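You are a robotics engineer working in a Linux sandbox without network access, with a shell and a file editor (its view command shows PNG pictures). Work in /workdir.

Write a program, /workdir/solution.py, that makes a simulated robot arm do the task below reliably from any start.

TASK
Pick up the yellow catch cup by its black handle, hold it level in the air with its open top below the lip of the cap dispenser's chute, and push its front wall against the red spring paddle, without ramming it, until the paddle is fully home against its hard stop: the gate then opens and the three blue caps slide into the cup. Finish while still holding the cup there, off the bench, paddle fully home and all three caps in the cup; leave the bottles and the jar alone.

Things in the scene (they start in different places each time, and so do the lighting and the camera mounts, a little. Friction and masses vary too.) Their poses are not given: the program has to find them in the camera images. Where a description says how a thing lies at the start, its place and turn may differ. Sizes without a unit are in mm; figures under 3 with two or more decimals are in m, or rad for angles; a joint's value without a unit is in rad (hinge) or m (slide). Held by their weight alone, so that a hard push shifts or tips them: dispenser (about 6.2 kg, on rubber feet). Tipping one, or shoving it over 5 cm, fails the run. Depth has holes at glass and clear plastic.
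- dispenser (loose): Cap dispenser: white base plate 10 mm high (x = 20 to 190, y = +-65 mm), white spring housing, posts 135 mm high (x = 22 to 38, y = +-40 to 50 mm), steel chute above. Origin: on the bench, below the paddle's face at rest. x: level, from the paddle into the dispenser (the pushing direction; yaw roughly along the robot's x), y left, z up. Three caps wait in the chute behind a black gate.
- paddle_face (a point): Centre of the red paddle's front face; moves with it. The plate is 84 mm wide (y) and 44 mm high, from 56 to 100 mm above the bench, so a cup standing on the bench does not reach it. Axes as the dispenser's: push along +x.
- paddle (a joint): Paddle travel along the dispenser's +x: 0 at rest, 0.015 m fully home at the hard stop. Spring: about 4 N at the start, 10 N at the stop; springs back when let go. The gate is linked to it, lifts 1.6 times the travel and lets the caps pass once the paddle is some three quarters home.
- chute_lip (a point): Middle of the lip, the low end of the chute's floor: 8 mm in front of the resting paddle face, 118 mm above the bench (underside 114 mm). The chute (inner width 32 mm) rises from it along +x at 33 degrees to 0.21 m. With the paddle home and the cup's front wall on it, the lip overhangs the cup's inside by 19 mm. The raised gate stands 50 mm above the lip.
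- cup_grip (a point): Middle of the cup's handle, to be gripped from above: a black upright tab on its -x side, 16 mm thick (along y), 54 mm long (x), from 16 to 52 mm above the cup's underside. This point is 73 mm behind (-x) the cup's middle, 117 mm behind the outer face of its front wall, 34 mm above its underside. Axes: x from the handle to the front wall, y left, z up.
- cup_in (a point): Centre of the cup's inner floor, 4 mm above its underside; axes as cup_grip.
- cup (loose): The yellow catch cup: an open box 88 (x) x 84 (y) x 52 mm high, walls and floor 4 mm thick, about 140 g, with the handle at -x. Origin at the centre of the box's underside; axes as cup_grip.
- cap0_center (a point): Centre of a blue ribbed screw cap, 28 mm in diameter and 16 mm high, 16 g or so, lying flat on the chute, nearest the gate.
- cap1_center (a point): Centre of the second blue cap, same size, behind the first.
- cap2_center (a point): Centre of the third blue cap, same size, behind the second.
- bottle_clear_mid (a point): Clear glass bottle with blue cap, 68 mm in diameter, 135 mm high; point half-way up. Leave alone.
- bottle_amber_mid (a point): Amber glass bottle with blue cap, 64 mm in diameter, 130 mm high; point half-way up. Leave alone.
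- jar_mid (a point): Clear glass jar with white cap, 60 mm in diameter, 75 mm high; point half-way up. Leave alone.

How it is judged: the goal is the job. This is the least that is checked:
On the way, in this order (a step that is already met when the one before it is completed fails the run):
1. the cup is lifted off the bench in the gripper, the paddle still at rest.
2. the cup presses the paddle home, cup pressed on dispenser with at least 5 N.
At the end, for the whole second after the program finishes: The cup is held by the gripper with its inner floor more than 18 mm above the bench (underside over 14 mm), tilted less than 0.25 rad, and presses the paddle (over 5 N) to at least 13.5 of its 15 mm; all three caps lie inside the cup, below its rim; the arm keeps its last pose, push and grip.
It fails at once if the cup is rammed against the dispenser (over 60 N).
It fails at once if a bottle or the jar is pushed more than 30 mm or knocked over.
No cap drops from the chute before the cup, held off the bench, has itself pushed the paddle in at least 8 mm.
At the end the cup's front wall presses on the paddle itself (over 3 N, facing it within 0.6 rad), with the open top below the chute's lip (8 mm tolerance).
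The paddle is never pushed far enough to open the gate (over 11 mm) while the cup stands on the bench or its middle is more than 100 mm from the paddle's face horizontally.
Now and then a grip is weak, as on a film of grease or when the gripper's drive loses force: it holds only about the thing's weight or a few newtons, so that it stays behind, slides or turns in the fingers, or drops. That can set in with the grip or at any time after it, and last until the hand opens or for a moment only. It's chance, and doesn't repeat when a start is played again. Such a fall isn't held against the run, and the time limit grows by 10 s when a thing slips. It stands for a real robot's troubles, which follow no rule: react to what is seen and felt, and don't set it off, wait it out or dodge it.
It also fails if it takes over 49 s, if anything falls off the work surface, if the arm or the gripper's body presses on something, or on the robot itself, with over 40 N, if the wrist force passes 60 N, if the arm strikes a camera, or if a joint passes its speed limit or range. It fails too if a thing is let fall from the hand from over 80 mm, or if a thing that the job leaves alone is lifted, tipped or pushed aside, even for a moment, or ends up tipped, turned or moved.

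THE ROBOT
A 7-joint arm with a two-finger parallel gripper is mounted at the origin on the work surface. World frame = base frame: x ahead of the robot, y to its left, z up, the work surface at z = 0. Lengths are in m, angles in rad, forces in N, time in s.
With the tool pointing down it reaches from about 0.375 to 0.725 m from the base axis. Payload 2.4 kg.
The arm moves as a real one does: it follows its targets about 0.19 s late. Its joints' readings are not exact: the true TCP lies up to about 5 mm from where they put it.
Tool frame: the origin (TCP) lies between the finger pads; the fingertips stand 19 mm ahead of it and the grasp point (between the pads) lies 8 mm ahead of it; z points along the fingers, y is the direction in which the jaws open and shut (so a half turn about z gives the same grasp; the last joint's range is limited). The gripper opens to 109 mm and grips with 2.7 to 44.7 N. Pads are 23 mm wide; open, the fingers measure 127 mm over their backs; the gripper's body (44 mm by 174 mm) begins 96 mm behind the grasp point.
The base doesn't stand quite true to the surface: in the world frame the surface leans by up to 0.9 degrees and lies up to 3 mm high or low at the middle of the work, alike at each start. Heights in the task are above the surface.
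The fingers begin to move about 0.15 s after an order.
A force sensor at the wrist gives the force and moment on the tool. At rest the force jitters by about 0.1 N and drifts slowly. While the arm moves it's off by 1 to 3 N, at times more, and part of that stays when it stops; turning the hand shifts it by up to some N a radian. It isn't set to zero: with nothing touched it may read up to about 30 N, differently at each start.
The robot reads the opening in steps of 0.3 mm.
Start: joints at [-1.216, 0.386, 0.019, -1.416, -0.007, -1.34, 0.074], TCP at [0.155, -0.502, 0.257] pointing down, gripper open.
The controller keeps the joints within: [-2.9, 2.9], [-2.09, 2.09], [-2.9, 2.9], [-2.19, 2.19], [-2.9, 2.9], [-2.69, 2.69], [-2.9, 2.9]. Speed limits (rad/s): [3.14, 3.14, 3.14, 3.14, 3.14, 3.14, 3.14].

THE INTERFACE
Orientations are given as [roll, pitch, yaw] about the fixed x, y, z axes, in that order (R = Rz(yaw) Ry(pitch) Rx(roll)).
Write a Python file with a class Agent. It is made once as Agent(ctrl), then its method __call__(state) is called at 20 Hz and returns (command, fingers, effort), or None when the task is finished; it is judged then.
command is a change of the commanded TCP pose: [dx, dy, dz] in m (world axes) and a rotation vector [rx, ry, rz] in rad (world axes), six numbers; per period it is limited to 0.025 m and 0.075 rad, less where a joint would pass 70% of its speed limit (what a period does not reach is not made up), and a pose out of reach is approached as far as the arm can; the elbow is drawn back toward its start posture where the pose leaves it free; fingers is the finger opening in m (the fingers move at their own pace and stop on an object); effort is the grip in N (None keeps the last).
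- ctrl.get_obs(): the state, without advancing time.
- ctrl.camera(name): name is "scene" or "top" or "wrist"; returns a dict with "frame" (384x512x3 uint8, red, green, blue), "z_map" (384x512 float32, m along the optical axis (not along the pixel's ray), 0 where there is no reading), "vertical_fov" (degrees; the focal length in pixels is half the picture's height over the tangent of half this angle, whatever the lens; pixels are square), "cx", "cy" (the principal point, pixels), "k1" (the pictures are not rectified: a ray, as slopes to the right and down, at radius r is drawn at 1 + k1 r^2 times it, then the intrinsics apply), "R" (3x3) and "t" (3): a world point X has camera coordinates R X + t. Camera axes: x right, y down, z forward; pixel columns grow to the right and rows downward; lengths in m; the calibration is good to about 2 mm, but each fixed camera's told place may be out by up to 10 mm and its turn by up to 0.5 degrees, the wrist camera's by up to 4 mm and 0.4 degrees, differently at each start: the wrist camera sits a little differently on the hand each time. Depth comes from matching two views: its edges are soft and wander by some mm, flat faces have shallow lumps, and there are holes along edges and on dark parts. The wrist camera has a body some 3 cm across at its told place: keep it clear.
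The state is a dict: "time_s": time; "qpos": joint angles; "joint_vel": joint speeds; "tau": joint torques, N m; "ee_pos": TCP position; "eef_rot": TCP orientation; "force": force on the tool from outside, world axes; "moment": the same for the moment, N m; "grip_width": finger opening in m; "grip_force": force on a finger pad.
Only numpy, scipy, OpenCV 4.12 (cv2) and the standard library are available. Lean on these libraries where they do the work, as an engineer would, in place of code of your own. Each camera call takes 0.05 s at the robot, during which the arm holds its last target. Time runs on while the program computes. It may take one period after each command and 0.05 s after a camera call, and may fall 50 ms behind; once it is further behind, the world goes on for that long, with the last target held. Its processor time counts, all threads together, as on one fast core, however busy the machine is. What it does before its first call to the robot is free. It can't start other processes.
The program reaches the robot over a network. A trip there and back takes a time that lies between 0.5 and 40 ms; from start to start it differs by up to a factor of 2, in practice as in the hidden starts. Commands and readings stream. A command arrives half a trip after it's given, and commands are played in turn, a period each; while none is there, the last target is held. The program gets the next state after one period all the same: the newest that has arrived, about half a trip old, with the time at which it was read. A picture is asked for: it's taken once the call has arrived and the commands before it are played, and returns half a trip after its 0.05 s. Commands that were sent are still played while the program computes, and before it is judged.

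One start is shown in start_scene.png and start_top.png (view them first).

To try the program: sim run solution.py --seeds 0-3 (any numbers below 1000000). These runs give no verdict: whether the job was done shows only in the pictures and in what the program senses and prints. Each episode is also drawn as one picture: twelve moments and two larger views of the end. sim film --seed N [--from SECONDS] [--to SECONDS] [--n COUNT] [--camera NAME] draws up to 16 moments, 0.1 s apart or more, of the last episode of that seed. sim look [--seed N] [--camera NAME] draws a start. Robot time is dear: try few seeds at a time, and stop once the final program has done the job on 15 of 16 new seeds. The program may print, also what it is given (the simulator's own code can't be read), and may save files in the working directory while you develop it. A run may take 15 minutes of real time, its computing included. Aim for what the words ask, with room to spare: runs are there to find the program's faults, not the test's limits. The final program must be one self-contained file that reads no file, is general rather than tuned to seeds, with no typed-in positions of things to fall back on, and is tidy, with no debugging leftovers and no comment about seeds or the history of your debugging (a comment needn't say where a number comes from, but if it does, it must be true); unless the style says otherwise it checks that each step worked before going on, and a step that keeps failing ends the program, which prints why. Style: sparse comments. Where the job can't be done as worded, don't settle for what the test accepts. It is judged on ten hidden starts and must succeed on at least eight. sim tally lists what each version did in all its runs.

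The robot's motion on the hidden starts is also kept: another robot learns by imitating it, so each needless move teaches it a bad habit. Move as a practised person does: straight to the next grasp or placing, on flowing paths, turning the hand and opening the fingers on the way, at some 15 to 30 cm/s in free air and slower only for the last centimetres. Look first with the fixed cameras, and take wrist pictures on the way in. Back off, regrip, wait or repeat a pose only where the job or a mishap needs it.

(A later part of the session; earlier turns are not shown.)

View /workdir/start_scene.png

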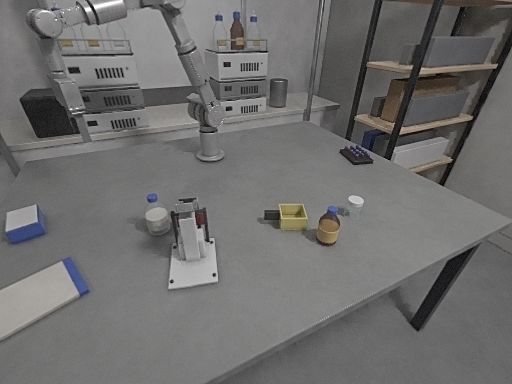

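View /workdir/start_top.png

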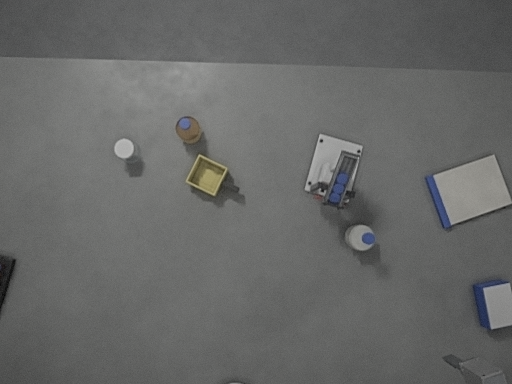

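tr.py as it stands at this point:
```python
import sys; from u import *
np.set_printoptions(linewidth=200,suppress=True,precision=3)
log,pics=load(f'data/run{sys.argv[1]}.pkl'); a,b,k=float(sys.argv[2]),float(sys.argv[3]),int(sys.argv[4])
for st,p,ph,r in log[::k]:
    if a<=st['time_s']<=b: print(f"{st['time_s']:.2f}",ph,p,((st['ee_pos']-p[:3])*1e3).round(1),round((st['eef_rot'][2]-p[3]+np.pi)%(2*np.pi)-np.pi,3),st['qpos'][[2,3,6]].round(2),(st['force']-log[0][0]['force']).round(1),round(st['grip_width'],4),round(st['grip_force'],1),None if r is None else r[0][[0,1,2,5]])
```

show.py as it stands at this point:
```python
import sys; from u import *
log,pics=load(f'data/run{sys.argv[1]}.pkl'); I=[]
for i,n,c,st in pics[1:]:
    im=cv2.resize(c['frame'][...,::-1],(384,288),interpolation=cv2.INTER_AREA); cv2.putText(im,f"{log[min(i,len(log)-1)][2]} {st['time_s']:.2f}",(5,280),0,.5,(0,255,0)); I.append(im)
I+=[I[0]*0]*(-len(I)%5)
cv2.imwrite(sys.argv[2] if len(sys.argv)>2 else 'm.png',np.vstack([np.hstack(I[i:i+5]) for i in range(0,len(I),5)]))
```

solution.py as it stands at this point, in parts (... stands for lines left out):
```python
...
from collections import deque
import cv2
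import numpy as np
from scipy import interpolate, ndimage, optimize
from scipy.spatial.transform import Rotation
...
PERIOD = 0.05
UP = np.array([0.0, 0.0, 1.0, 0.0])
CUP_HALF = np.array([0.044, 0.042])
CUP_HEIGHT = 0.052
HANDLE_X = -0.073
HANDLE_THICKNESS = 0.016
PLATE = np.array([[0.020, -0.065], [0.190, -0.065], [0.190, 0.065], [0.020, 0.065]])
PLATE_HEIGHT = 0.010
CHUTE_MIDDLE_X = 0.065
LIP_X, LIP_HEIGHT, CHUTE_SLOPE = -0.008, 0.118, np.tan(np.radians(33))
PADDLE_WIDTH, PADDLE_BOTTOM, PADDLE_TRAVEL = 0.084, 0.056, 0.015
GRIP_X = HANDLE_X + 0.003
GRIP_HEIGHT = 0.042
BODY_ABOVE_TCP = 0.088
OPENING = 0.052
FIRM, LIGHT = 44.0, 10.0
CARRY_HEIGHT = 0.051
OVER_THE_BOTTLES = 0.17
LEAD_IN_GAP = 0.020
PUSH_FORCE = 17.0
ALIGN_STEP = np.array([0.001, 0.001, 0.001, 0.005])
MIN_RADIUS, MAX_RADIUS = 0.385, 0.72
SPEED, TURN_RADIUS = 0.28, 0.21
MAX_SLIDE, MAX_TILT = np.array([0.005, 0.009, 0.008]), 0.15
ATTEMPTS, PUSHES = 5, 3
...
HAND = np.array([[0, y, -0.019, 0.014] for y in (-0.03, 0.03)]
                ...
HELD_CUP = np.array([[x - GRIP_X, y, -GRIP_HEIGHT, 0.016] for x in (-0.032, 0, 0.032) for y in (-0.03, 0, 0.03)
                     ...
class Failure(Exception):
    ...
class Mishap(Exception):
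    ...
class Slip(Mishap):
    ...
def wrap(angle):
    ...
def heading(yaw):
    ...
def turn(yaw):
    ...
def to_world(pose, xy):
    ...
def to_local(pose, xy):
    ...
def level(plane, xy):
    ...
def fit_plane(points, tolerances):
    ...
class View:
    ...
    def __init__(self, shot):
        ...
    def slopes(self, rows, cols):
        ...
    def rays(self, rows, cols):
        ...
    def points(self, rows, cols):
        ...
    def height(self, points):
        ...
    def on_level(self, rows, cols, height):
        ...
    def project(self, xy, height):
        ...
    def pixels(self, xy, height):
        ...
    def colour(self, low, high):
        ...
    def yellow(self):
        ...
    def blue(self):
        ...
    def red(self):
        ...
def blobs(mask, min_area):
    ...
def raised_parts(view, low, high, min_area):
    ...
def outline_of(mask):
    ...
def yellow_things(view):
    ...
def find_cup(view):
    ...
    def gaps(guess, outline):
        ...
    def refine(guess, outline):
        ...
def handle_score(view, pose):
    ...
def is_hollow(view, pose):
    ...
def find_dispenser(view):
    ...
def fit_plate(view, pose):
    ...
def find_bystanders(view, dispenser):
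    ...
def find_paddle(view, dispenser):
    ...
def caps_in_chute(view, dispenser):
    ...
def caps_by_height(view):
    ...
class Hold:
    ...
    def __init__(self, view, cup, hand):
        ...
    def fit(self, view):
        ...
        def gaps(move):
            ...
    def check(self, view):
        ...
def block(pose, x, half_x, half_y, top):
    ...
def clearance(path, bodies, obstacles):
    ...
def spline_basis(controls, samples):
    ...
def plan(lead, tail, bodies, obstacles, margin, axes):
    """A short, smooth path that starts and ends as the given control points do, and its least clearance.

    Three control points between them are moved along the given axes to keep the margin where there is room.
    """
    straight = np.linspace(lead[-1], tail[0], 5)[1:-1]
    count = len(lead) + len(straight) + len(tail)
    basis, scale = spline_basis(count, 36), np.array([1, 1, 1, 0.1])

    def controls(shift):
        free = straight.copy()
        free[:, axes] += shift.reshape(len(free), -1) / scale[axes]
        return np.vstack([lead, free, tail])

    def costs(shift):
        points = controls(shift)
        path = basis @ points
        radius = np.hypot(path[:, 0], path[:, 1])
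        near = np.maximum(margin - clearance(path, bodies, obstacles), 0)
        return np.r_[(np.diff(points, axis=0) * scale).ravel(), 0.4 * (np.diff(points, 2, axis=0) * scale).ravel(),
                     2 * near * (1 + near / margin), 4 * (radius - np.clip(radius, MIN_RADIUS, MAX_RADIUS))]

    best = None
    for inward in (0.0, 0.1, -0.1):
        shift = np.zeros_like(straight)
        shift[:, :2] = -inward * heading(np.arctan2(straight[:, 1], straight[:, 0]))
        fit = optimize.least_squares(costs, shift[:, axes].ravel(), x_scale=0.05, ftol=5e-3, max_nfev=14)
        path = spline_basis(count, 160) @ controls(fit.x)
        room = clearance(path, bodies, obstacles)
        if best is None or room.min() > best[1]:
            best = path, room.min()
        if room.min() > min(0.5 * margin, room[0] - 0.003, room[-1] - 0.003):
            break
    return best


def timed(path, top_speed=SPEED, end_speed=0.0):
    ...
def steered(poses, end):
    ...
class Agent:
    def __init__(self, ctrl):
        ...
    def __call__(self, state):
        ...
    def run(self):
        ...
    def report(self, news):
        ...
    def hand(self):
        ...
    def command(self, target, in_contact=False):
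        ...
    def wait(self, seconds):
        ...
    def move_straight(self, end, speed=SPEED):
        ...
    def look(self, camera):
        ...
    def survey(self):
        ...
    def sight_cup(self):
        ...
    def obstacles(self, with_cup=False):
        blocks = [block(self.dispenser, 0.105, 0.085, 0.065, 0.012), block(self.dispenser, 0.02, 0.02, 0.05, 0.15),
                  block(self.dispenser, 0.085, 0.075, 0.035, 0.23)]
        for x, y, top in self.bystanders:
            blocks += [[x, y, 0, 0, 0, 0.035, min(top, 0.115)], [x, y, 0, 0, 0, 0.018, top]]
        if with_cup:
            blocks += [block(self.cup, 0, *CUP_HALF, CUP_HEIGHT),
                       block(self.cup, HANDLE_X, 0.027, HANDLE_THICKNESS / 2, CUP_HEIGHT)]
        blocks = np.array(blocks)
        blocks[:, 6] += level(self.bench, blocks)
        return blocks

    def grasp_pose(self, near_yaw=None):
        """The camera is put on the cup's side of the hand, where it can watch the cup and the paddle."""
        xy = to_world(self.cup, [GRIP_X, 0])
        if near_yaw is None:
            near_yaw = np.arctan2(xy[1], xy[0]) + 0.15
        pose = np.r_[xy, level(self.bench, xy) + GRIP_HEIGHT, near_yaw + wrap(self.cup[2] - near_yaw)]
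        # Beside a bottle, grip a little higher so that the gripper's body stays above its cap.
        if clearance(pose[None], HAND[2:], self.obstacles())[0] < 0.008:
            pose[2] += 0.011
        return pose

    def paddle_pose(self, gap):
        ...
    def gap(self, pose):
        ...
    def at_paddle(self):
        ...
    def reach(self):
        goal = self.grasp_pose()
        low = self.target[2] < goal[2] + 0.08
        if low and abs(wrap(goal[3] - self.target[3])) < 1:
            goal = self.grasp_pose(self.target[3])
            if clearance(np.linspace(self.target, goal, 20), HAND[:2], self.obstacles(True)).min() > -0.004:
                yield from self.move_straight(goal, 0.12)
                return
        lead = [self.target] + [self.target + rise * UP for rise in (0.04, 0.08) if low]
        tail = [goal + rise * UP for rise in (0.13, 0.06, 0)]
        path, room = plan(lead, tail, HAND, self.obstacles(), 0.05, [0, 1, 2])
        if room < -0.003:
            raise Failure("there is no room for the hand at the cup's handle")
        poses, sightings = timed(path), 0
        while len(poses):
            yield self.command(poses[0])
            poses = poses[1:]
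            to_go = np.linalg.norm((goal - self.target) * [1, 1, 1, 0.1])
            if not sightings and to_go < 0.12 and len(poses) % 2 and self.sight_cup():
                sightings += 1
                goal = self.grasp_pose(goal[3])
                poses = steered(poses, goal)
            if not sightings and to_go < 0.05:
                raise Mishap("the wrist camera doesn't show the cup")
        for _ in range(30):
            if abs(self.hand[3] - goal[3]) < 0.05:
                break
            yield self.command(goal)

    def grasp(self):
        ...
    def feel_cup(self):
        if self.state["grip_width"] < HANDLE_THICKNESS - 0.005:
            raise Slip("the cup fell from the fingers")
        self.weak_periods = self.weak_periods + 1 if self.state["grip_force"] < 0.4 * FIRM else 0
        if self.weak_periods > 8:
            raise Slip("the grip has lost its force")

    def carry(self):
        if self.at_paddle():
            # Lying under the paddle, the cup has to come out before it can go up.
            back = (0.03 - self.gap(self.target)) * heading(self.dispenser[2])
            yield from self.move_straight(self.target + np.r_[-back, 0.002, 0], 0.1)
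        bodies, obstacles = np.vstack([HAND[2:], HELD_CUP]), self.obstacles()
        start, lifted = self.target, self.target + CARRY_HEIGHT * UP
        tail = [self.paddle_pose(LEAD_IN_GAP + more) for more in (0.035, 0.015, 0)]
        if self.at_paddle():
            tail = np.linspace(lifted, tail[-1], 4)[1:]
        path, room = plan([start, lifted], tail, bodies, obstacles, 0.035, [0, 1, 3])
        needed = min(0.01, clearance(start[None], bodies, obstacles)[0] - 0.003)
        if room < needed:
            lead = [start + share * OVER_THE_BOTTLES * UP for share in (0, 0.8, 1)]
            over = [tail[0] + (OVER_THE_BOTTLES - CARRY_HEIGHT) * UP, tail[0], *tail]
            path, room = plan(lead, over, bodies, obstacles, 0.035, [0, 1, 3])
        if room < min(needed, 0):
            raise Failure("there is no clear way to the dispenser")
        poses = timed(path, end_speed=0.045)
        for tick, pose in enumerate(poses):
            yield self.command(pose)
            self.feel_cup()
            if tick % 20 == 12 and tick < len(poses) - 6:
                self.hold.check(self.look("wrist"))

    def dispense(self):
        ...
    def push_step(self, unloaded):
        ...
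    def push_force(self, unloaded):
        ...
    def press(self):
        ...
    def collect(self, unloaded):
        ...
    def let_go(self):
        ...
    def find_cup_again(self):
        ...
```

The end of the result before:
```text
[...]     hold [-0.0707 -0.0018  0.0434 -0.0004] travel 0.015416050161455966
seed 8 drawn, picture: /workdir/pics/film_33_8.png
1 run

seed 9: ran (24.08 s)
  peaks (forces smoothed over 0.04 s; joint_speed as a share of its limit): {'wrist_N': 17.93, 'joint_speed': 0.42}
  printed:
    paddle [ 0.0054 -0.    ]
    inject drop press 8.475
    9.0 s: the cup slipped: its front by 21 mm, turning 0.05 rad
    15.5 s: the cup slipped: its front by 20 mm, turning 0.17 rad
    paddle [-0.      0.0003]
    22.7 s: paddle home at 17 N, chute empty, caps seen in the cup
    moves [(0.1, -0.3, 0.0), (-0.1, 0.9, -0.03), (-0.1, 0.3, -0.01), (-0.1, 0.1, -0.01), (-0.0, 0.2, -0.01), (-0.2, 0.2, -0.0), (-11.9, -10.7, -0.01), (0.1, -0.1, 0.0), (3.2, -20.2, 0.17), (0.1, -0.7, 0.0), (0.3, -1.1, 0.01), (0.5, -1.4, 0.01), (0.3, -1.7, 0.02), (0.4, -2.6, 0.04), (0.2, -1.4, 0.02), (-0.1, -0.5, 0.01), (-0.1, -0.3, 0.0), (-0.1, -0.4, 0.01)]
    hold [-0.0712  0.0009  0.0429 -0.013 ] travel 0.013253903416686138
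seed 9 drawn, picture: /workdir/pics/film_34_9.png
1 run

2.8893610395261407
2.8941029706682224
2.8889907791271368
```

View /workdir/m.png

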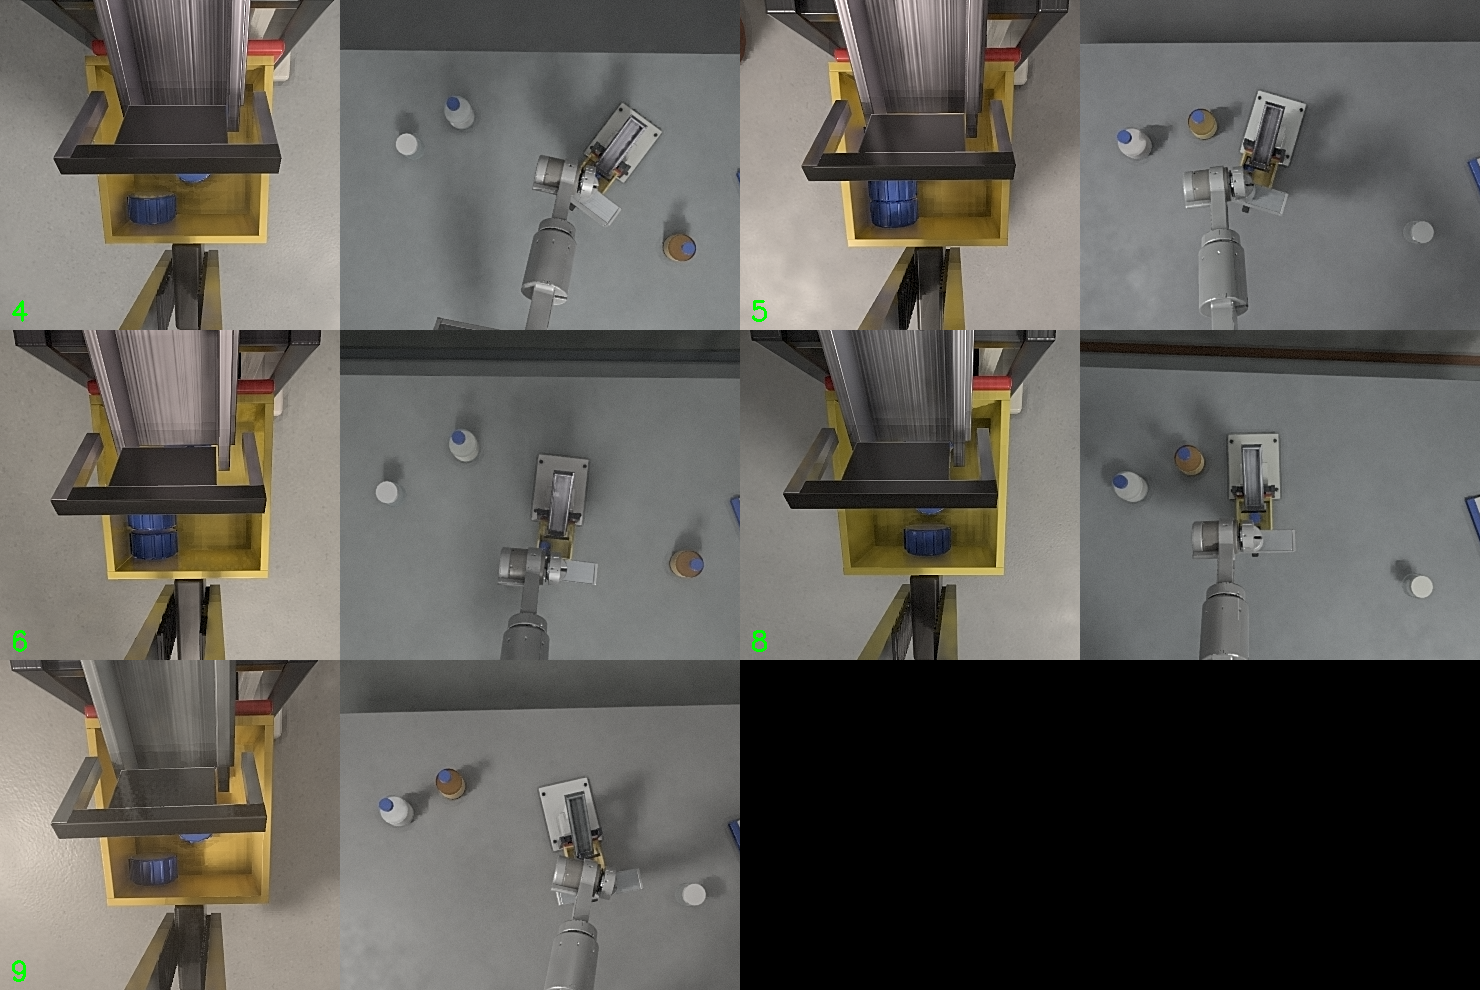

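```bash
cd /workdir; python3 tr.py 9 8.3 19 3 | cut -c1-135; python3 show.py 9
```

View /workdir/m.png

```text
8.38 dispense/press [ 0.494 -0.156  0.098  0.187] [ -9.6 -11.3   0.7] -0.001 [ 0.1  -1.73 -0.39] [-6.4 -1.  -1.6] 0.0158 43.9 [0.001 0.
8.53 dispense/press [ 0.496 -0.153  0.098  0.187] [ -9.4 -13.1   0.8] -0.004 [ 0.09 -1.72 -0.38] [-7.7 -2.6 -1. ] 0.0158 43.9 [0.001 0.
8.72 dispense/press [ 0.5   -0.152  0.098  0.187] [ -8.2 -10.3   1.2] -0.004 [ 0.09 -1.71 -0.38] [-5.2 -1.5 -1.6] 0.0247 2.3 [0.001 0. 
8.88 dispense/press [ 0.503 -0.151  0.098  0.187] [-9.3 -7.   0.6] -0.002 [ 0.08 -1.7  -0.37] [-5.6 -0.7 -2.7] 0.0298 3.0 [0.001 0.    
9.08 let_go/move_straight [ 0.502 -0.152  0.098  0.187] [-4.1 -3.9  0.2] -0.0 [ 0.08 -1.69 -0.37] [-8.3  0.5 -2.4] 0.013 12.2 [-0.002 -
9.23 let_go/move_straight [ 0.488 -0.156  0.098  0.187] [10.3 -0.1  0.2] 0.001 [ 0.08 -1.69 -0.38] [-7.  -0.  -0.9] 0.0013 26.6 [-0.006
9.38 let_go/move_straight [ 0.471 -0.161  0.098  0.187] [22.5  3.2 -0.3] 0.002 [ 0.07 -1.71 -0.39] [-4.3 -0.1 -1.3] 0.0005 16.9 [-0.006
9.53 let_go/move_straight [ 0.457 -0.166  0.098  0.187] [28.7  9.9  1. ] 0.006 [ 0.07 -1.74 -0.41] [ 0.5  2.  -0.2] 0.0005 0.0 [-0.004 
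9.68 let_go/move_straight [ 0.447 -0.169  0.098  0.187] [18.6  5.7  1.4] 0.005 [ 0.05 -1.78 -0.43] [-1.1  0.2 -1.2] 0.0005 0.0 [-0.003 
9.83 let_go/move_straight [ 0.443 -0.17   0.098  0.187] [9.9 1.6 1.4] 0.002 [ 0.04 -1.81 -0.45] [-0.5 -0.2  0. ] 0.0005 0.0 [-0.001 -0.
9.98 let_go/wait [ 0.443 -0.17   0.098  0.187] [ 3.3 -0.8  1.4] 0.001 [ 0.03 -1.82 -0.46] [-0.4  0.7 -0.6] 0.0005 0.0 [0. 0. 0. 0.]
10.13 let_go [ 0.443 -0.17   0.098  0.187] [ 0.5 -1.6  1.3] 0.001 [ 0.03 -1.83 -0.47] [-0.2  0.5 -0.2] 0.0005 0.0 [0. 0. 0. 0.]
10.28 let_go [ 0.443 -0.17   0.098  0.187] [-0.4 -2.6  1.2] -0.001 [ 0.02 -1.83 -0.47] [-0.4  0.3 -0.2] 0.0094 0.0 [0. 0. 0. 0.]
10.43 let_go [ 0.443 -0.17   0.098  0.187] [-0.6 -2.4  1.3] -0.0 [ 0.02 -1.83 -0.47] [-0.2  0.2 -0.3] 0.0309 0.0 [0. 0. 0. 0.]
10.58 reach [ 0.443 -0.17   0.1    0.187] [-0.8 -2.1 -0.4] 0.0 [ 0.02 -1.83 -0.47] [-0.4  0.3 -0.4] 0.0497 0.0 [0.    0.    0.002 0.   
10.84 reach [ 0.443 -0.17   0.11   0.187] [-1.4 -1.6 -9.6] 0.001 [ 0.01 -1.83 -0.48] [-0.1  0.4 -0.2] 0.052 0.0 [ 0.     0.     0.005 -
10.99 reach [ 0.443 -0.17   0.133  0.188] [ -1.2  -1.7 -27.6] 0.001 [ 0.01 -1.82 -0.48] [ 0.1  0.7 -1. ] 0.052 0.0 [0.    0.    0.009 0
11.14 reach [ 0.443 -0.169  0.158  0.189] [ -0.8  -2.3 -35. ] -0.001 [ 0.01 -1.8  -0.48] [-1.   0.2 -0.2] 0.052 0.0 [0.    0.    0.008 
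11.29 reach [ 0.444 -0.167  0.176  0.198] [ -1.3  -4.5 -30.4] -0.008 [ 0.01 -1.77 -0.48] [-0.5  0.2 -0.3] 0.052 0.0 [0.    0.001 0.005 
11.44 reach [ 0.448 -0.158  0.186  0.231] [ -4.7 -12.6 -18.6] -0.037 [ 0.01 -1.73 -0.48] [-0.3  0.2  0.6] 0.052 0.0 [0.002 0.004 0.002 
11.59 reach [ 0.456 -0.143  0.186  0.28 ] [-11.  -23.3  -5.3] -0.07 [ 0.01 -1.71 -0.49] [-1.6 -0.7  0. ] 0.052 0.0 [ 0.003  0.004 -0.00
11.74 reach [ 0.463 -0.135  0.174  0.304] [-12.  -17.8  12.7] -0.053 [ 0.03 -1.7  -0.49] [-0.4  0.4 -1.3] 0.052 0.0 [ 0.002  0.002 -0.0
11.89 reach [ 0.466 -0.133  0.145  0.312] [-5.6 -7.9 38. ] -0.019 [ 0.04 -1.7  -0.5 ] [-0.1 -0.1  1.4] 0.052 0.0 [ 0.001  0.001 -0.011 
12.04 reach [ 0.467 -0.132  0.115  0.314] [-0.  -3.8 46.9] -0.005 [ 0.04 -1.72 -0.5 ] [-0.6 -1.2  0.1] 0.052 0.0 [ 0.     0.    -0.009 
12.19 reach [ 0.467 -0.132  0.091  0.315] [ 1.2 -1.  42.7] 0.002 [ 0.04 -1.76 -0.51] [-0.9 -0.5 -1.2] 0.052 0.0 [ 0.     0.    -0.008  
12.34 reach [ 0.467 -0.132  0.072  0.315] [ 1.8 -0.6 35.1] 0.004 [ 0.03 -1.79 -0.51] [-0.4  1.  -0.1] 0.052 0.0 [ 0.     0.    -0.006  
12.49 reach [ 0.467 -0.132  0.058  0.315] [ 1.8 -0.7 26.7] 0.005 [ 0.03 -1.81 -0.51] [-0.5  0.5 -0.6] 0.052 0.0 [ 0.     0.    -0.004  
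12.64 reach [ 0.467 -0.132  0.051  0.315] [ 1.4 -0.9 16.8] 0.005 [ 0.02 -1.83 -0.51] [-0.3  0.8 -0.6] 0.052 0.0 [ 0.     0.    -0.001  
12.79 reach [ 0.467 -0.132  0.047  0.315] [ 0.4 -1.4 10.2] 0.003 [ 0.02 -1.84 -0.51] [-1.   0.1 -1.5] 0.052 0.0 [ 0.     0.    -0.001  
12.94 grasp [ 0.467 -0.132  0.047  0.315] [ 0.  -1.8  4.3] 0.001 [ 0.01 -1.85 -0.51] [-0.7 -0.1 -0.1] 0.052 0.0 [0. 0. 0. 0.]
13.09 grasp [ 0.467 -0.132  0.047  0.315] [-0.2 -1.9  1.9] 0.001 [ 0.01 -1.85 -0.51] [-0.3  0.4 -0.5] 0.0428 0.0 [0. 0. 0. 0.]
13.24 grasp [ 0.467 -0.132  0.047  0.315] [-0.3 -1.9  1.4] 0.001 [ 0.01 -1.85 -0.52] [-0.6 -0.3 -0.1] 0.0217 0.0 [0. 0. 0. 0.]
13.44 carry/move_straight [ 0.461 -0.133  0.048  0.315] [ 5.4 -0.6  0.9] -0.001 [ 0.01 -1.85 -0.52] [-0.5  0.6  2. ] 0.0158 43.7 [-0.00
13.59 carry/move_straight [ 0.451 -0.135  0.049  0.315] [15.5  1.3 -0.3] -0.0 [ 0.   -1.85 -0.52] [1.3 2.  6.3] 0.0158 43.8 [-0.003 -0.
13.74 carry/move_straight [ 0.445 -0.136  0.049  0.315] [12.9  0.9 -0.6] 0.001 [-0.   -1.87 -0.53] [1.4 0.8 3.4] 0.0158 43.7 [-0.001 -0
13.89 carry [ 0.444 -0.137  0.051  0.315] [ 4.4 -0.3 -2.4] 0.002 [-0.01 -1.89 -0.54] [-0.3  0.2  0.1] 0.0158 43.7 [-0.    -0.     0.002
14.04 carry [ 0.444 -0.137  0.061  0.314] [ -0.9  -0.9 -11.3] 0.002 [-0.01 -1.9  -0.55] [-1.5  1.  -1.4] 0.0158 43.7 [-0.    -0.     0.
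14.19 carry [ 0.442 -0.137  0.082  0.308] [ -1.1  -0.6 -26.4] 0.009 [-0.01 -1.9  -0.55] [-1.1  0.9 -2.8] 0.0158 43.7 [-0.001 -0.     0.
14.34 carry [ 0.435 -0.139  0.098  0.29 ] [  5.7   0.1 -25.2] 0.02 [-0.02 -1.89 -0.55] [ 0.6  0.  -2.1] 0.0158 43.7 [-0.003 -0.001  0.0
14.49 carry [ 0.425 -0.143  0.1    0.257] [13.1  2.1 -9.8] 0.04 [-0.02 -1.88 -0.54] [-0.3  0.3 -2.1] 0.0158 43.7 [-0.003 -0.001 -0.    
14.69 carry [ 0.419 -0.147  0.1    0.231] [9.9 2.4 0.6] 0.039 [-0.04 -1.88 -0.54] [-0.1 -0.  -1.5] 0.0158 43.7 [-0.001 -0.001 -0.    -0
14.84 carry [ 0.422 -0.148  0.1    0.225] [-0.8  2.1  1.2] 0.023 [-0.05 -1.9  -0.53] [-0.9  0.1 -1.7] 0.0158 43.7 [ 0.003 -0.    -0.   
14.99 carry [ 0.438 -0.148  0.1    0.247] [-18.6  -0.5   1.5] -0.019 [-0.05 -1.9  -0.52] [-1.   0.6 -2.1] 0.0158 43.7 [ 0.006 -0.    -0
15.14 carry [ 0.452 -0.154  0.1    0.241] [-22.3   3.2   2.3] -0.007 [-0.05 -1.87 -0.52] [ 0.6  0.4 -1. ] 0.0158 43.7 [ 0.004 -0.003 -0
15.29 carry [ 0.458 -0.162  0.099  0.205] [-13.5   9.7   2.1] 0.041 [-0.04 -1.83 -0.52] [ 0.1  0.8 -2.7] 0.0158 43.7 [ 0.001 -0.003 -0.
15.44 dispense/press [ 0.462 -0.166  0.099  0.188] [-7.7  6.5  1.5] 0.034 [-0.04 -1.8  -0.51] [-0.4  0.8 -2.3] 0.0158 33.0 [0.002 0.   
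15.65 let_go/move_straight [ 0.455 -0.167  0.099  0.188] [ 4.1 -0.9  1.2] 0.003 [-0.04 -1.77 -0.49] [-0.2  0.2 -1.3] 0.0158 44.0 [-0.00
15.80 let_go/move_straight [ 0.445 -0.169  0.099  0.188] [13.6 -0.6  0.8] -0.002 [-0.05 -1.77 -0.49] [-0.1  0.2 -1.7] 0.0158 44.0 [-0.0
15.95 let_go/move_straight [ 0.441 -0.17   0.099  0.188] [9.2 1.7 0.2] 0.008 [-0.05 -1.8  -0.51] [-0.9  0.8 -1.8] 0.0158 44.0 [-0.001 -
16.10 let_go [ 0.44  -0.17   0.096  0.188] [ 3.  -0.7  3.5] 0.004 [-0.05 -1.81 -0.51] [-0.3  1.2 -2.2] 0.0158 44.0 [ 0.     0.    -0.00
16.25 let_go [ 0.44  -0.17   0.083  0.188] [ 0.6 -1.5 16.3] 0.002 [-0.05 -1.82 -0.52] [-0.2  0.8 -2. ] 0.0158 44.0 [ 0.     0.    -0.00
16.40 let_go [ 0.44  -0.17   0.067  0.188] [ 0.4 -2.3 25.1] 0.002 [-0.05 -1.83 -0.52] [ 0.3  1.4 -1.1] 0.0158 44.0 [ 0.     0.    -0.00
16.55 let_go [ 0.44  -0.17   0.056  0.188] [-0.3 -2.6 21. ] 0.0 [-0.05 -1.85 -0.52] [ 0.2 -0.7 -2.5] 0.0161 10.0 [ 0.     0.    -0.003 
16.70 let_go [ 0.44  -0.17   0.05   0.188] [-0.  -2.5 13.9] 0.0 [-0.05 -1.86 -0.52] [-0.3  0.3 -0.3] 0.0161 10.0 [ 0.     0.    -0.001 
16.85 let_go/wait [ 0.44  -0.17   0.049  0.188] [-0.2 -2.2  6.4] 0.001 [-0.05 -1.87 -0.52] [-0.4  0.1  0.2] 0.0161 10.0 [0. 0. 0. 0.]
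17.00 let_go [ 0.44  -0.17   0.049  0.188] [-0.4 -2.1  2.5] 0.001 [-0.05 -1.87 -0.52] [-1.1 -0.3 -0.2] 0.0161 10.0 [0. 0. 0. 0.]
17.15 let_go [ 0.44  -0.17   0.049  0.188] [-0.2 -2.   1.5] 0.0 [-0.05 -1.87 -0.52] [-0.3  0.1 -0.6] 0.0191 0.0 [0. 0. 0. 0.]
17.30 let_go [ 0.44  -0.17   0.049  0.188] [-0.3 -2.   1.3] 0.001 [-0.05 -1.87 -0.52] [-0.3 -0.2 -0.3] 0.039 0.0 [0. 0. 0. 0.]
17.50 reach/move_straight [ 0.442 -0.172  0.048  0.189] [-1.4 -0.6  2.3] -0.0 [-0.05 -1.87 -0.52] [-0.2 -0.2 -0.2] 0.0518 0.0 [ 0.001 -
17.65 reach/move_straight [ 0.443 -0.173  0.047  0.19 ] [-2.9  0.7  2.5] -0.001 [-0.05 -1.87 -0.52] [-0.4  0.   0.2] 0.052 0.0 [ 0. -0.
17.80 grasp [ 0.443 -0.173  0.047  0.19 ] [-2.2 -0.7  1.1] -0.0 [-0.05 -1.87 -0.52] [-0.5  0.5 -0.1] 0.052 0.0 [0. 0. 0. 0.]
17.95 grasp [ 0.443 -0.173  0.047  0.19 ] [-1.1 -1.4  1. ] 0.0 [-0.05 -1.87 -0.53] [-0.2  0.5 -0.2] 0.0428 0.0 [0. 0. 0. 0.]
18.10 grasp [ 0.443 -0.173  0.047  0.19 ] [-0.6 -1.7  1.1] 0.0 [-0.05 -1.87 -0.53] [-0.8  0.5 -0.2] 0.0217 0.0 [0. 0. 0. 0.]
18.30 carry [ 0.443 -0.173  0.053  0.19 ] [-0.3 -1.7 -5.4] -0.0 [-0.05 -1.87 -0.52] [-0.6  0.5 -0.4] 0.0158 43.6 [-0.    -0.     0.003 
18.45 carry [ 0.442 -0.173  0.071  0.19 ] [ -1.3  -1.4 -21. ] -0.002 [-0.05 -1.86 -0.52] [-1.  -0.2 -2.5] 0.0158 43.6 [-0.    -0.     0
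18.60 carry [ 0.442 -0.173  0.086  0.19 ] [ -0.1  -1.5 -23.8] 0.0 [-0.05 -1.85 -0.52] [ 0.1  0.7 -2.3] 0.0158 43.6 [-0.    -0.     0.00
18.75 carry [ 0.44  -0.173  0.096  0.19 ] [  1.3  -2.2 -17.1] 0.0 [-0.05 -1.84 -0.52] [-0.1  0.1 -1.6] 0.0158 43.6 [-0.001 -0.     0.00
18.96 carry [ 0.435 -0.173  0.098  0.188] [ 5.5 -1.9 -3.9] 0.002 [-0.05 -1.82 -0.52] [-0.1  0.6 -1.1] 0.0158 43.6 [-0.003 -0.     0.
```

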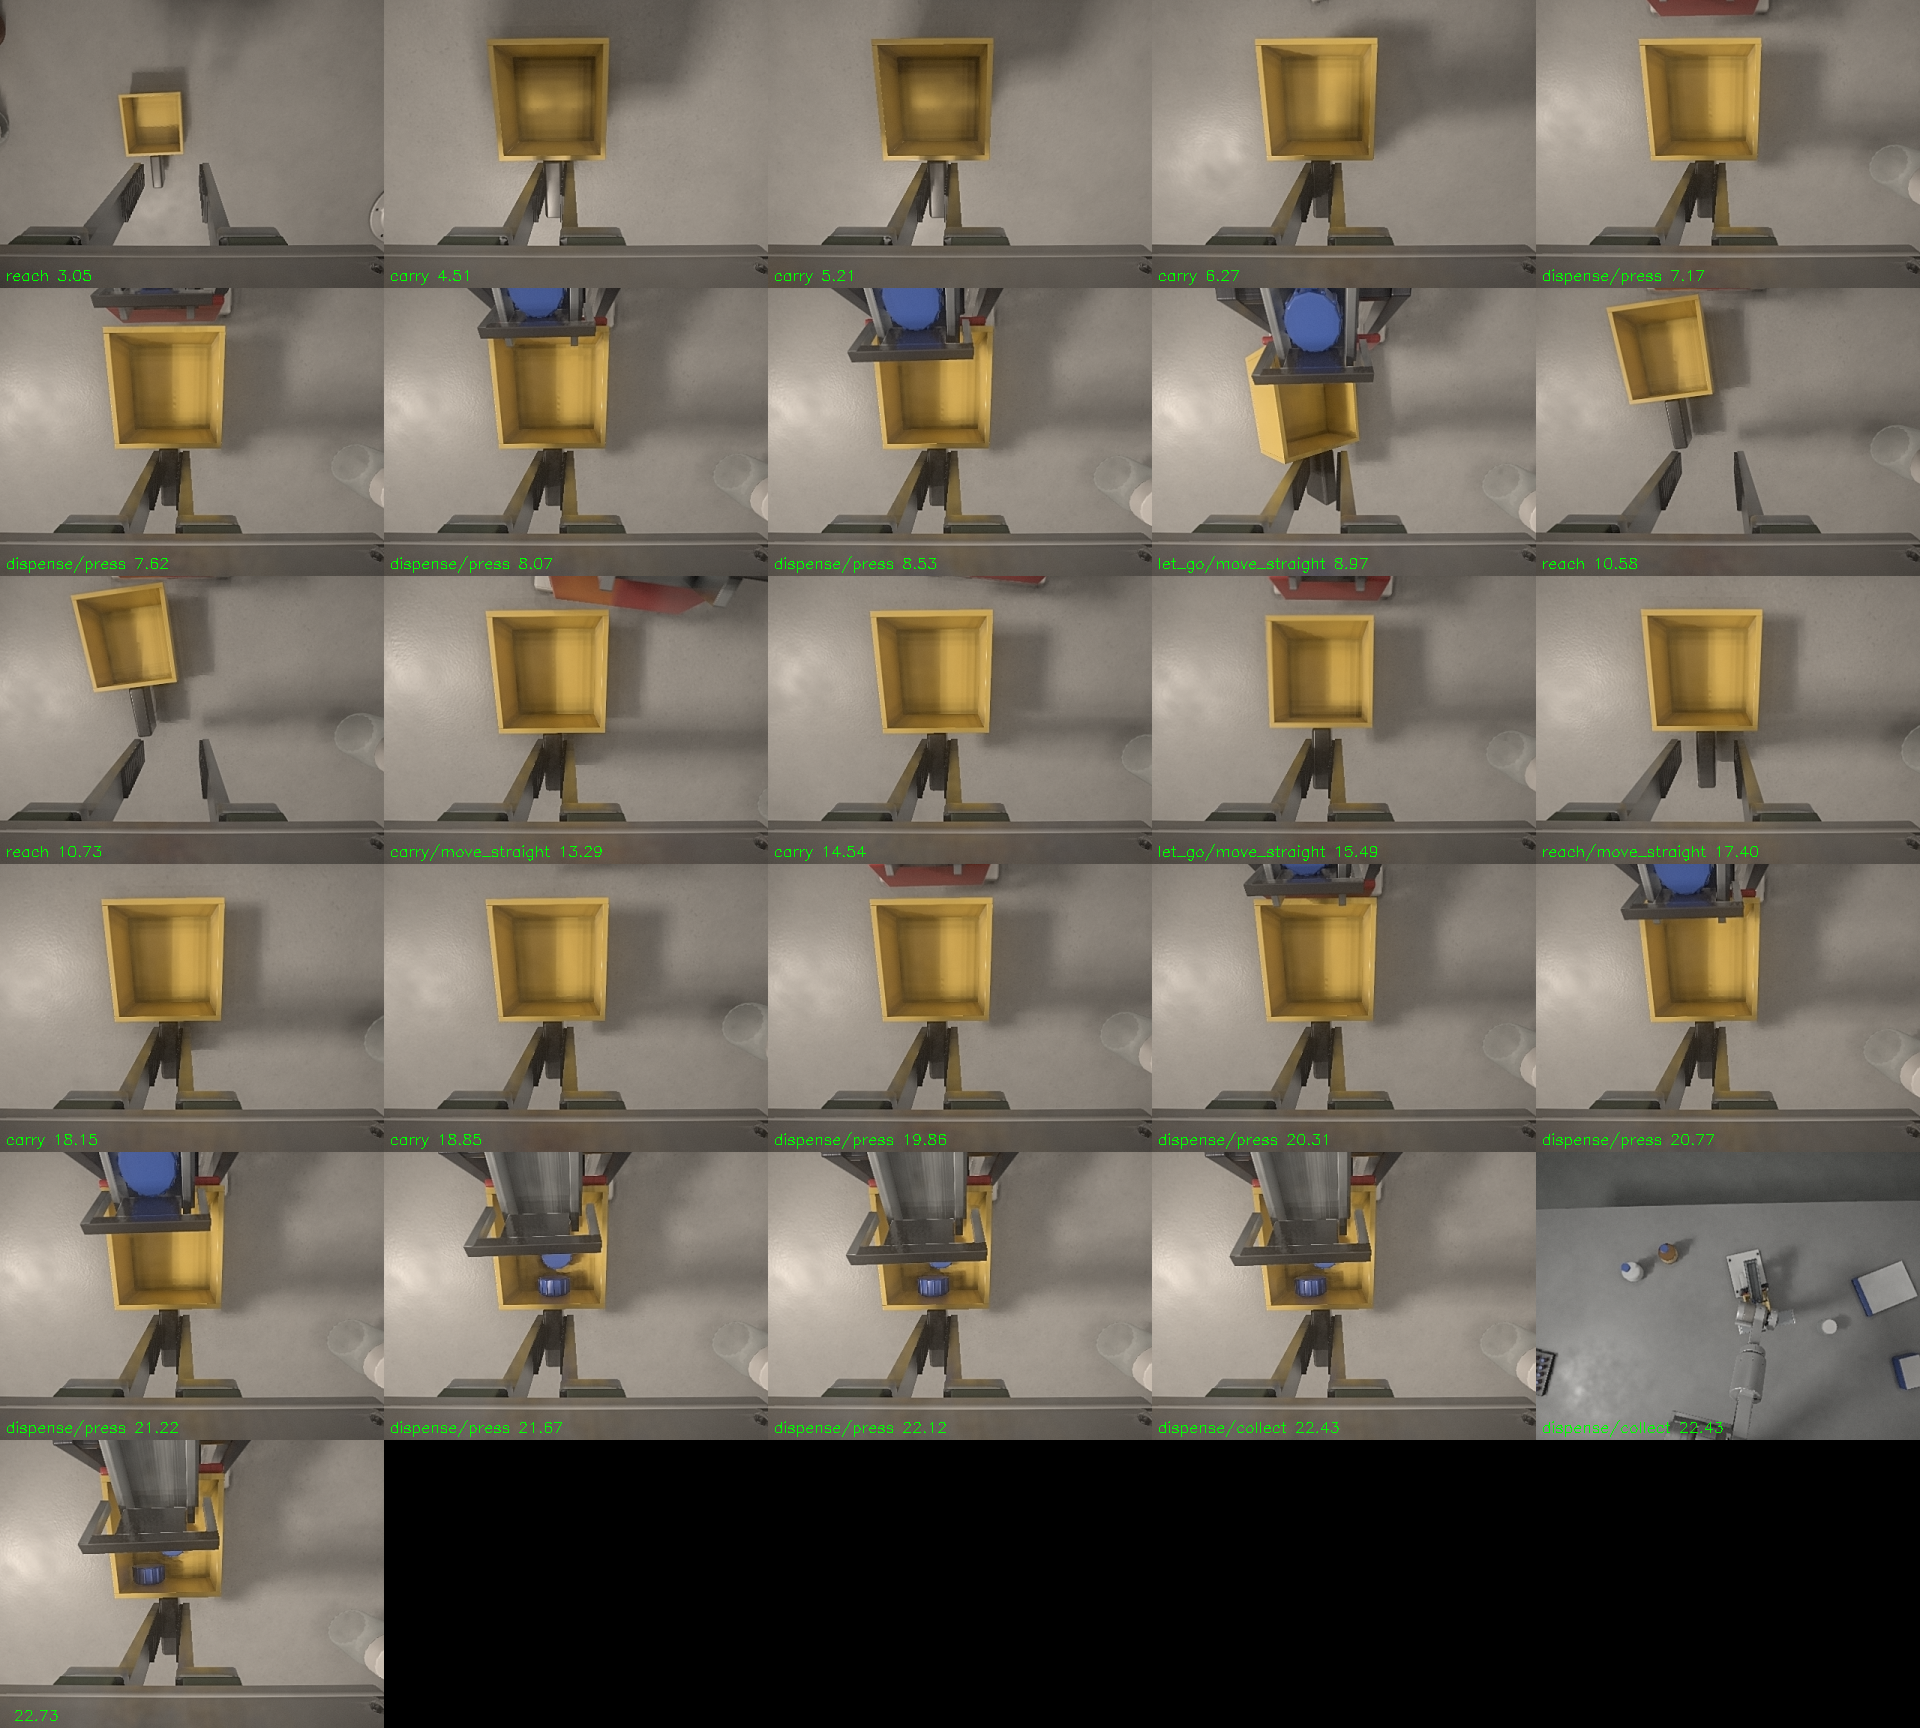

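```bash
cd /workdir; python3 - <<'E'
s=open('solution.py').read()
s=s.replace('''block(self.dispenser, 0.02, 0.02, 0.05, 0.15),
                  block(self.dispenser, 0.085, 0.075, 0.035, 0.23)]''','''block(self.dispenser, 0.02, 0.02, 0.05, 0.135),
                  block(self.dispenser, 0.03, 0.03, 0.032, 0.19), block(self.dispenser, 0.1, 0.05, 0.027, 0.23)]''')
s=s.replace("# Beside a bottle, grip a little higher so that the gripper's body stays above its cap.","# Beside a bottle or a post, grip a little higher so that the gripper's body stays above it.")
s=s.replace('''        tail = [goal + rise * UP for rise in (0.13, 0.06, 0)]
''','''        descent = np.clip(self.target[2] - goal[2], 0.08, 0.13)
        tail = [goal + share * descent * UP for share in (1, 0.45, 0)]
''')
s=s.replace('''        poses, sightings = timed(path), 0
''','''        poses, sighted = timed(path), False
''').replace('''            if not sightings and to_go < 0.12 and len(poses) % 2 and self.sight_cup():
                sightings += 1
                goal = self.grasp_pose(goal[3])
                poses = steered(poses, goal)
            if not sightings and to_go < 0.05:
''','''            if not sighted and to_go < 0.12 and len(poses) % 2 and self.sight_cup():
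                sighted, goal = True, self.grasp_pose(goal[3])
                if np.linalg.norm((goal - poses[-1]) * [1, 1, 1, 0.1]) > 0.04:
                    raise Mishap("the cup is not where it first seemed")
                poses = steered(poses, goal)
            if not sighted and to_go < 0.05:
''')
a=s.index("    def carry(self):"); b=s.index("        poses = timed(path, end_speed")
s=s[:a]+'''    def ways_to_paddle(self, bodies, obstacles):
        """Paths for the cup, the simplest first: straight in, round the things, over them."""
        start, lifted = self.target, self.target + CARRY_HEIGHT * UP
        tail = [self.paddle_pose(LEAD_IN_GAP + more) for more in (0.035, 0.015, 0)]
        ahead, aside = to_local(tail[-1], start[:2])
        if -0.06 < ahead < 0 and abs(aside) < 0.03 and abs(start[3] - tail[-1][3]) < 0.3:
            yield spline_basis(4, 80) @ [start, lifted, (lifted + 2 * tail[-1]) / 3, tail[-1]]
        yield plan([start, lifted], tail, bodies, obstacles, 0.035, [0, 1, 3])
        lead = [start + share * OVER_THE_BOTTLES * UP for share in (0, 0.8, 1)]
        over = [tail[0] + (OVER_THE_BOTTLES - CARRY_HEIGHT) * UP, tail[0], *tail]
        yield plan(lead, over, bodies, obstacles, 0.035, [0, 1, 3])

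    def carry(self):
        if self.at_paddle():
            # Lying under the paddle, the cup has to come out before it can go up.
            back = (0.032 - self.gap(self.target)) * heading(self.dispenser[2])
            yield from self.move_straight(self.target + np.r_[-back, 0.002, 0], 0.1)
        bodies, obstacles = np.vstack([HAND[2:], HELD_CUP]), self.obstacles()
        for path in self.ways_to_paddle(bodies, obstacles):
            room = clearance(path, bodies, obstacles)
            if room.min() > min(0.01, room[0] - 0.004, room[-1] - 0.004):
                break
        else:
            raise Failure("there is no clear way to the dispenser")
'''+s[b:]
s=s.replace('''        path, room = plan(lead, tail, HAND, self.obstacles(), 0.05, [0, 1, 2])
        if room < -0.003:''','''        path = plan(lead, tail, HAND, self.obstacles(), 0.05, [0, 1, 2])
        if clearance(path, HAND, self.obstacles()).min() < -0.003:''')
s=s.replace("as the given control points do, and its least clearance.","as the given control points do.")
s=s.replace("    best = None\n    for inward","    options = []\n    for inward").replace('''        if best is None or room.min() > best[1]:
            best = path, room.min()
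''','''        options.append((room.min(), path))
''').replace("    return best\n","    return max(options, key=lambda option: option[0])[1]\n")
open('solution.py','w').write(s)
E
cat > t6.py <<'E'
from solution import *; import solution as S; import types,time,collections
rng=np.random.default_rng(0); res=collections.Counter(); worst=[]
def box(p,x,hx,hy): return np.array([block(p,x,hx,hy,1)])
n=0
while n<400:
    d=np.array([rng.uniform(.5,.66),rng.uniform(-.25,.02),rng.uniform(-.65,.65)]); c=np.array([rng.uniform(.39,.68),rng.uniform(.03,.35),rng.uniform(-np.pi,np.pi)])
    B=np.array([[rng.uniform(.62,.72),rng.uniform(.29,.4),0],[rng.uniform(.72,.8),rng.uniform(.12,.2),0],[rng.uniform(.43,.53),rng.uniform(-.43,-.32),0]]); B[:,2]=rng.permutation([.135,.13,.075])
    a=Agent(None); a.cup,a.dispenser,a.bystanders,a.bench=c,d,B,np.zeros(3); g=to_world(c,[GRIP_X,0]); ob=a.obstacles()
    if not .38<np.hypot(*g)<.72 or np.hypot(*to_world(d,[-.115,0]))<.39: continue
    if clearance(np.r_[g,.02,c[2]][None],HELD_CUP,ob)[0]<.018 or clearance(np.r_[g,.02,c[2]][None],HAND[:2],ob)[0]<.012: continue
    n+=1; a.target=np.array([.155,-.5,.256,-1.27]); P=[]
    def cmd(t,in_contact=False):
        a.target=np.array(t); P.append(a.target); a.state=dict(ee_pos=t[:3],eef_rot=[0,0,t[3]],grip_width=.016,grip_force=44)
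    a.command=cmd; a.sight_cup=lambda:True; a.look=lambda n:None
    try:
        list(a.reach()); A=np.array(P); P.clear(); res['high grip']+=a.target[2]>.05
        a.hold=types.SimpleNamespace(offset=np.array([GRIP_X,0,a.target[2],0]),check=lambda v:None); t=time.time()
        list(a.carry()); C=np.array(P); res['over' if C[:,2].max()>.14 else 'ok']+=1
        worst.append((clearance(A,HAND,ob).min(),clearance(A[:-25],HAND,ob).min(),clearance(A,HAND[:2],a.obstacles(True)).min(),clearance(C,np.vstack([HAND[2:],HELD_CUP]),ob).min(),np.hypot(*C[:,:2].T).min(),-len(C)/20,-np.abs(np.diff(C[:,3])).max(),t-time.time()))
    except Failure as f: res[str(f)]+=1; print(f,d.round(2),c.round(2),B.round(2).tolist())
print(res); print(np.percentile(worst,[0,1,5,50],axis=0).round(3))
E
OMP_NUM_THREADS=1 python3 t6.py
```

```text
there is no clear way to the dispenser [ 0.59 -0.24  0.27] [0.56 0.29 0.2 ] [[0.7, 0.4, 0.14], [0.75, 0.13, 0.13], [0.47, -0.35, 0.08]]
there is no clear way to the dispenser [ 0.64 -0.25  0.17] [ 0.48  0.23 -1.56] [[0.64, 0.36, 0.08], [0.76, 0.13, 0.14], [0.52, -0.33, 0.13]]
there is no clear way to the dispenser [ 0.54 -0.23  0.62] [0.56 0.14 2.14] [[0.67, 0.38, 0.14], [0.73, 0.13, 0.13], [0.45, -0.34, 0.08]]
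there is no clear way to the dispenser [ 0.65 -0.24  0.62] [ 0.52  0.3  -2.09] [[0.71, 0.38, 0.08], [0.77, 0.13, 0.14], [0.47, -0.37, 0.13]]
there is no clear way to the dispenser [ 0.58 -0.25  0.45] [0.45 0.13 2.45] [[0.64, 0.36, 0.13], [0.72, 0.17, 0.14], [0.51, -0.37, 0.08]]
there is no clear way to the dispenser [ 0.64 -0.23  0.23] [0.47 0.3  2.54] [[0.67, 0.33, 0.13], [0.75, 0.2, 0.14], [0.52, -0.33, 0.08]]
there is no room for the hand at the cup's handle [ 0.65  0.   -0.12] [ 0.55  0.05 -2.84] [[0.67, 0.32, 0.13], [0.75, 0.14, 0.08], [0.48, -0.33, 0.14]]
there is no clear way to the dispenser [ 0.65 -0.23  0.45] [0.51 0.23 1.14] [[0.66, 0.31, 0.13], [0.77, 0.16, 0.08], [0.48, -0.33, 0.14]]
there is no clear way to the dispenser [ 0.56 -0.23  0.33] [ 0.56  0.15 -2.95] [[0.68, 0.35, 0.13], [0.76, 0.19, 0.14], [0.43, -0.33, 0.08]]
Counter({'ok': 391, 'high grip': np.int64(8), 'there is no clear way to the dispenser': 8, "there is no room for the hand at the cup's handle": 1})
[[ 2.000e-03  3.000e-02  8.000e-03 -2.200e-02  3.580e-01 -4.350e+00
  -6.600e-02 -1.050e-01]
 [ 7.000e-03  3.500e-02  8.000e-03  4.000e-03  3.660e-01 -4.005e+00
  -6.500e-02 -7.100e-02]
 [ 1.500e-02  4.200e-02  8.000e-03  1.500e-02  3.760e-01 -3.650e+00
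  -6.300e-02 -3.200e-02]
 [ 8.200e-02  9.900e-02  8.000e-03  1.600e-02  4.260e-01 -2.600e+00
  -4.900e-02 -1.700e-02]]
```

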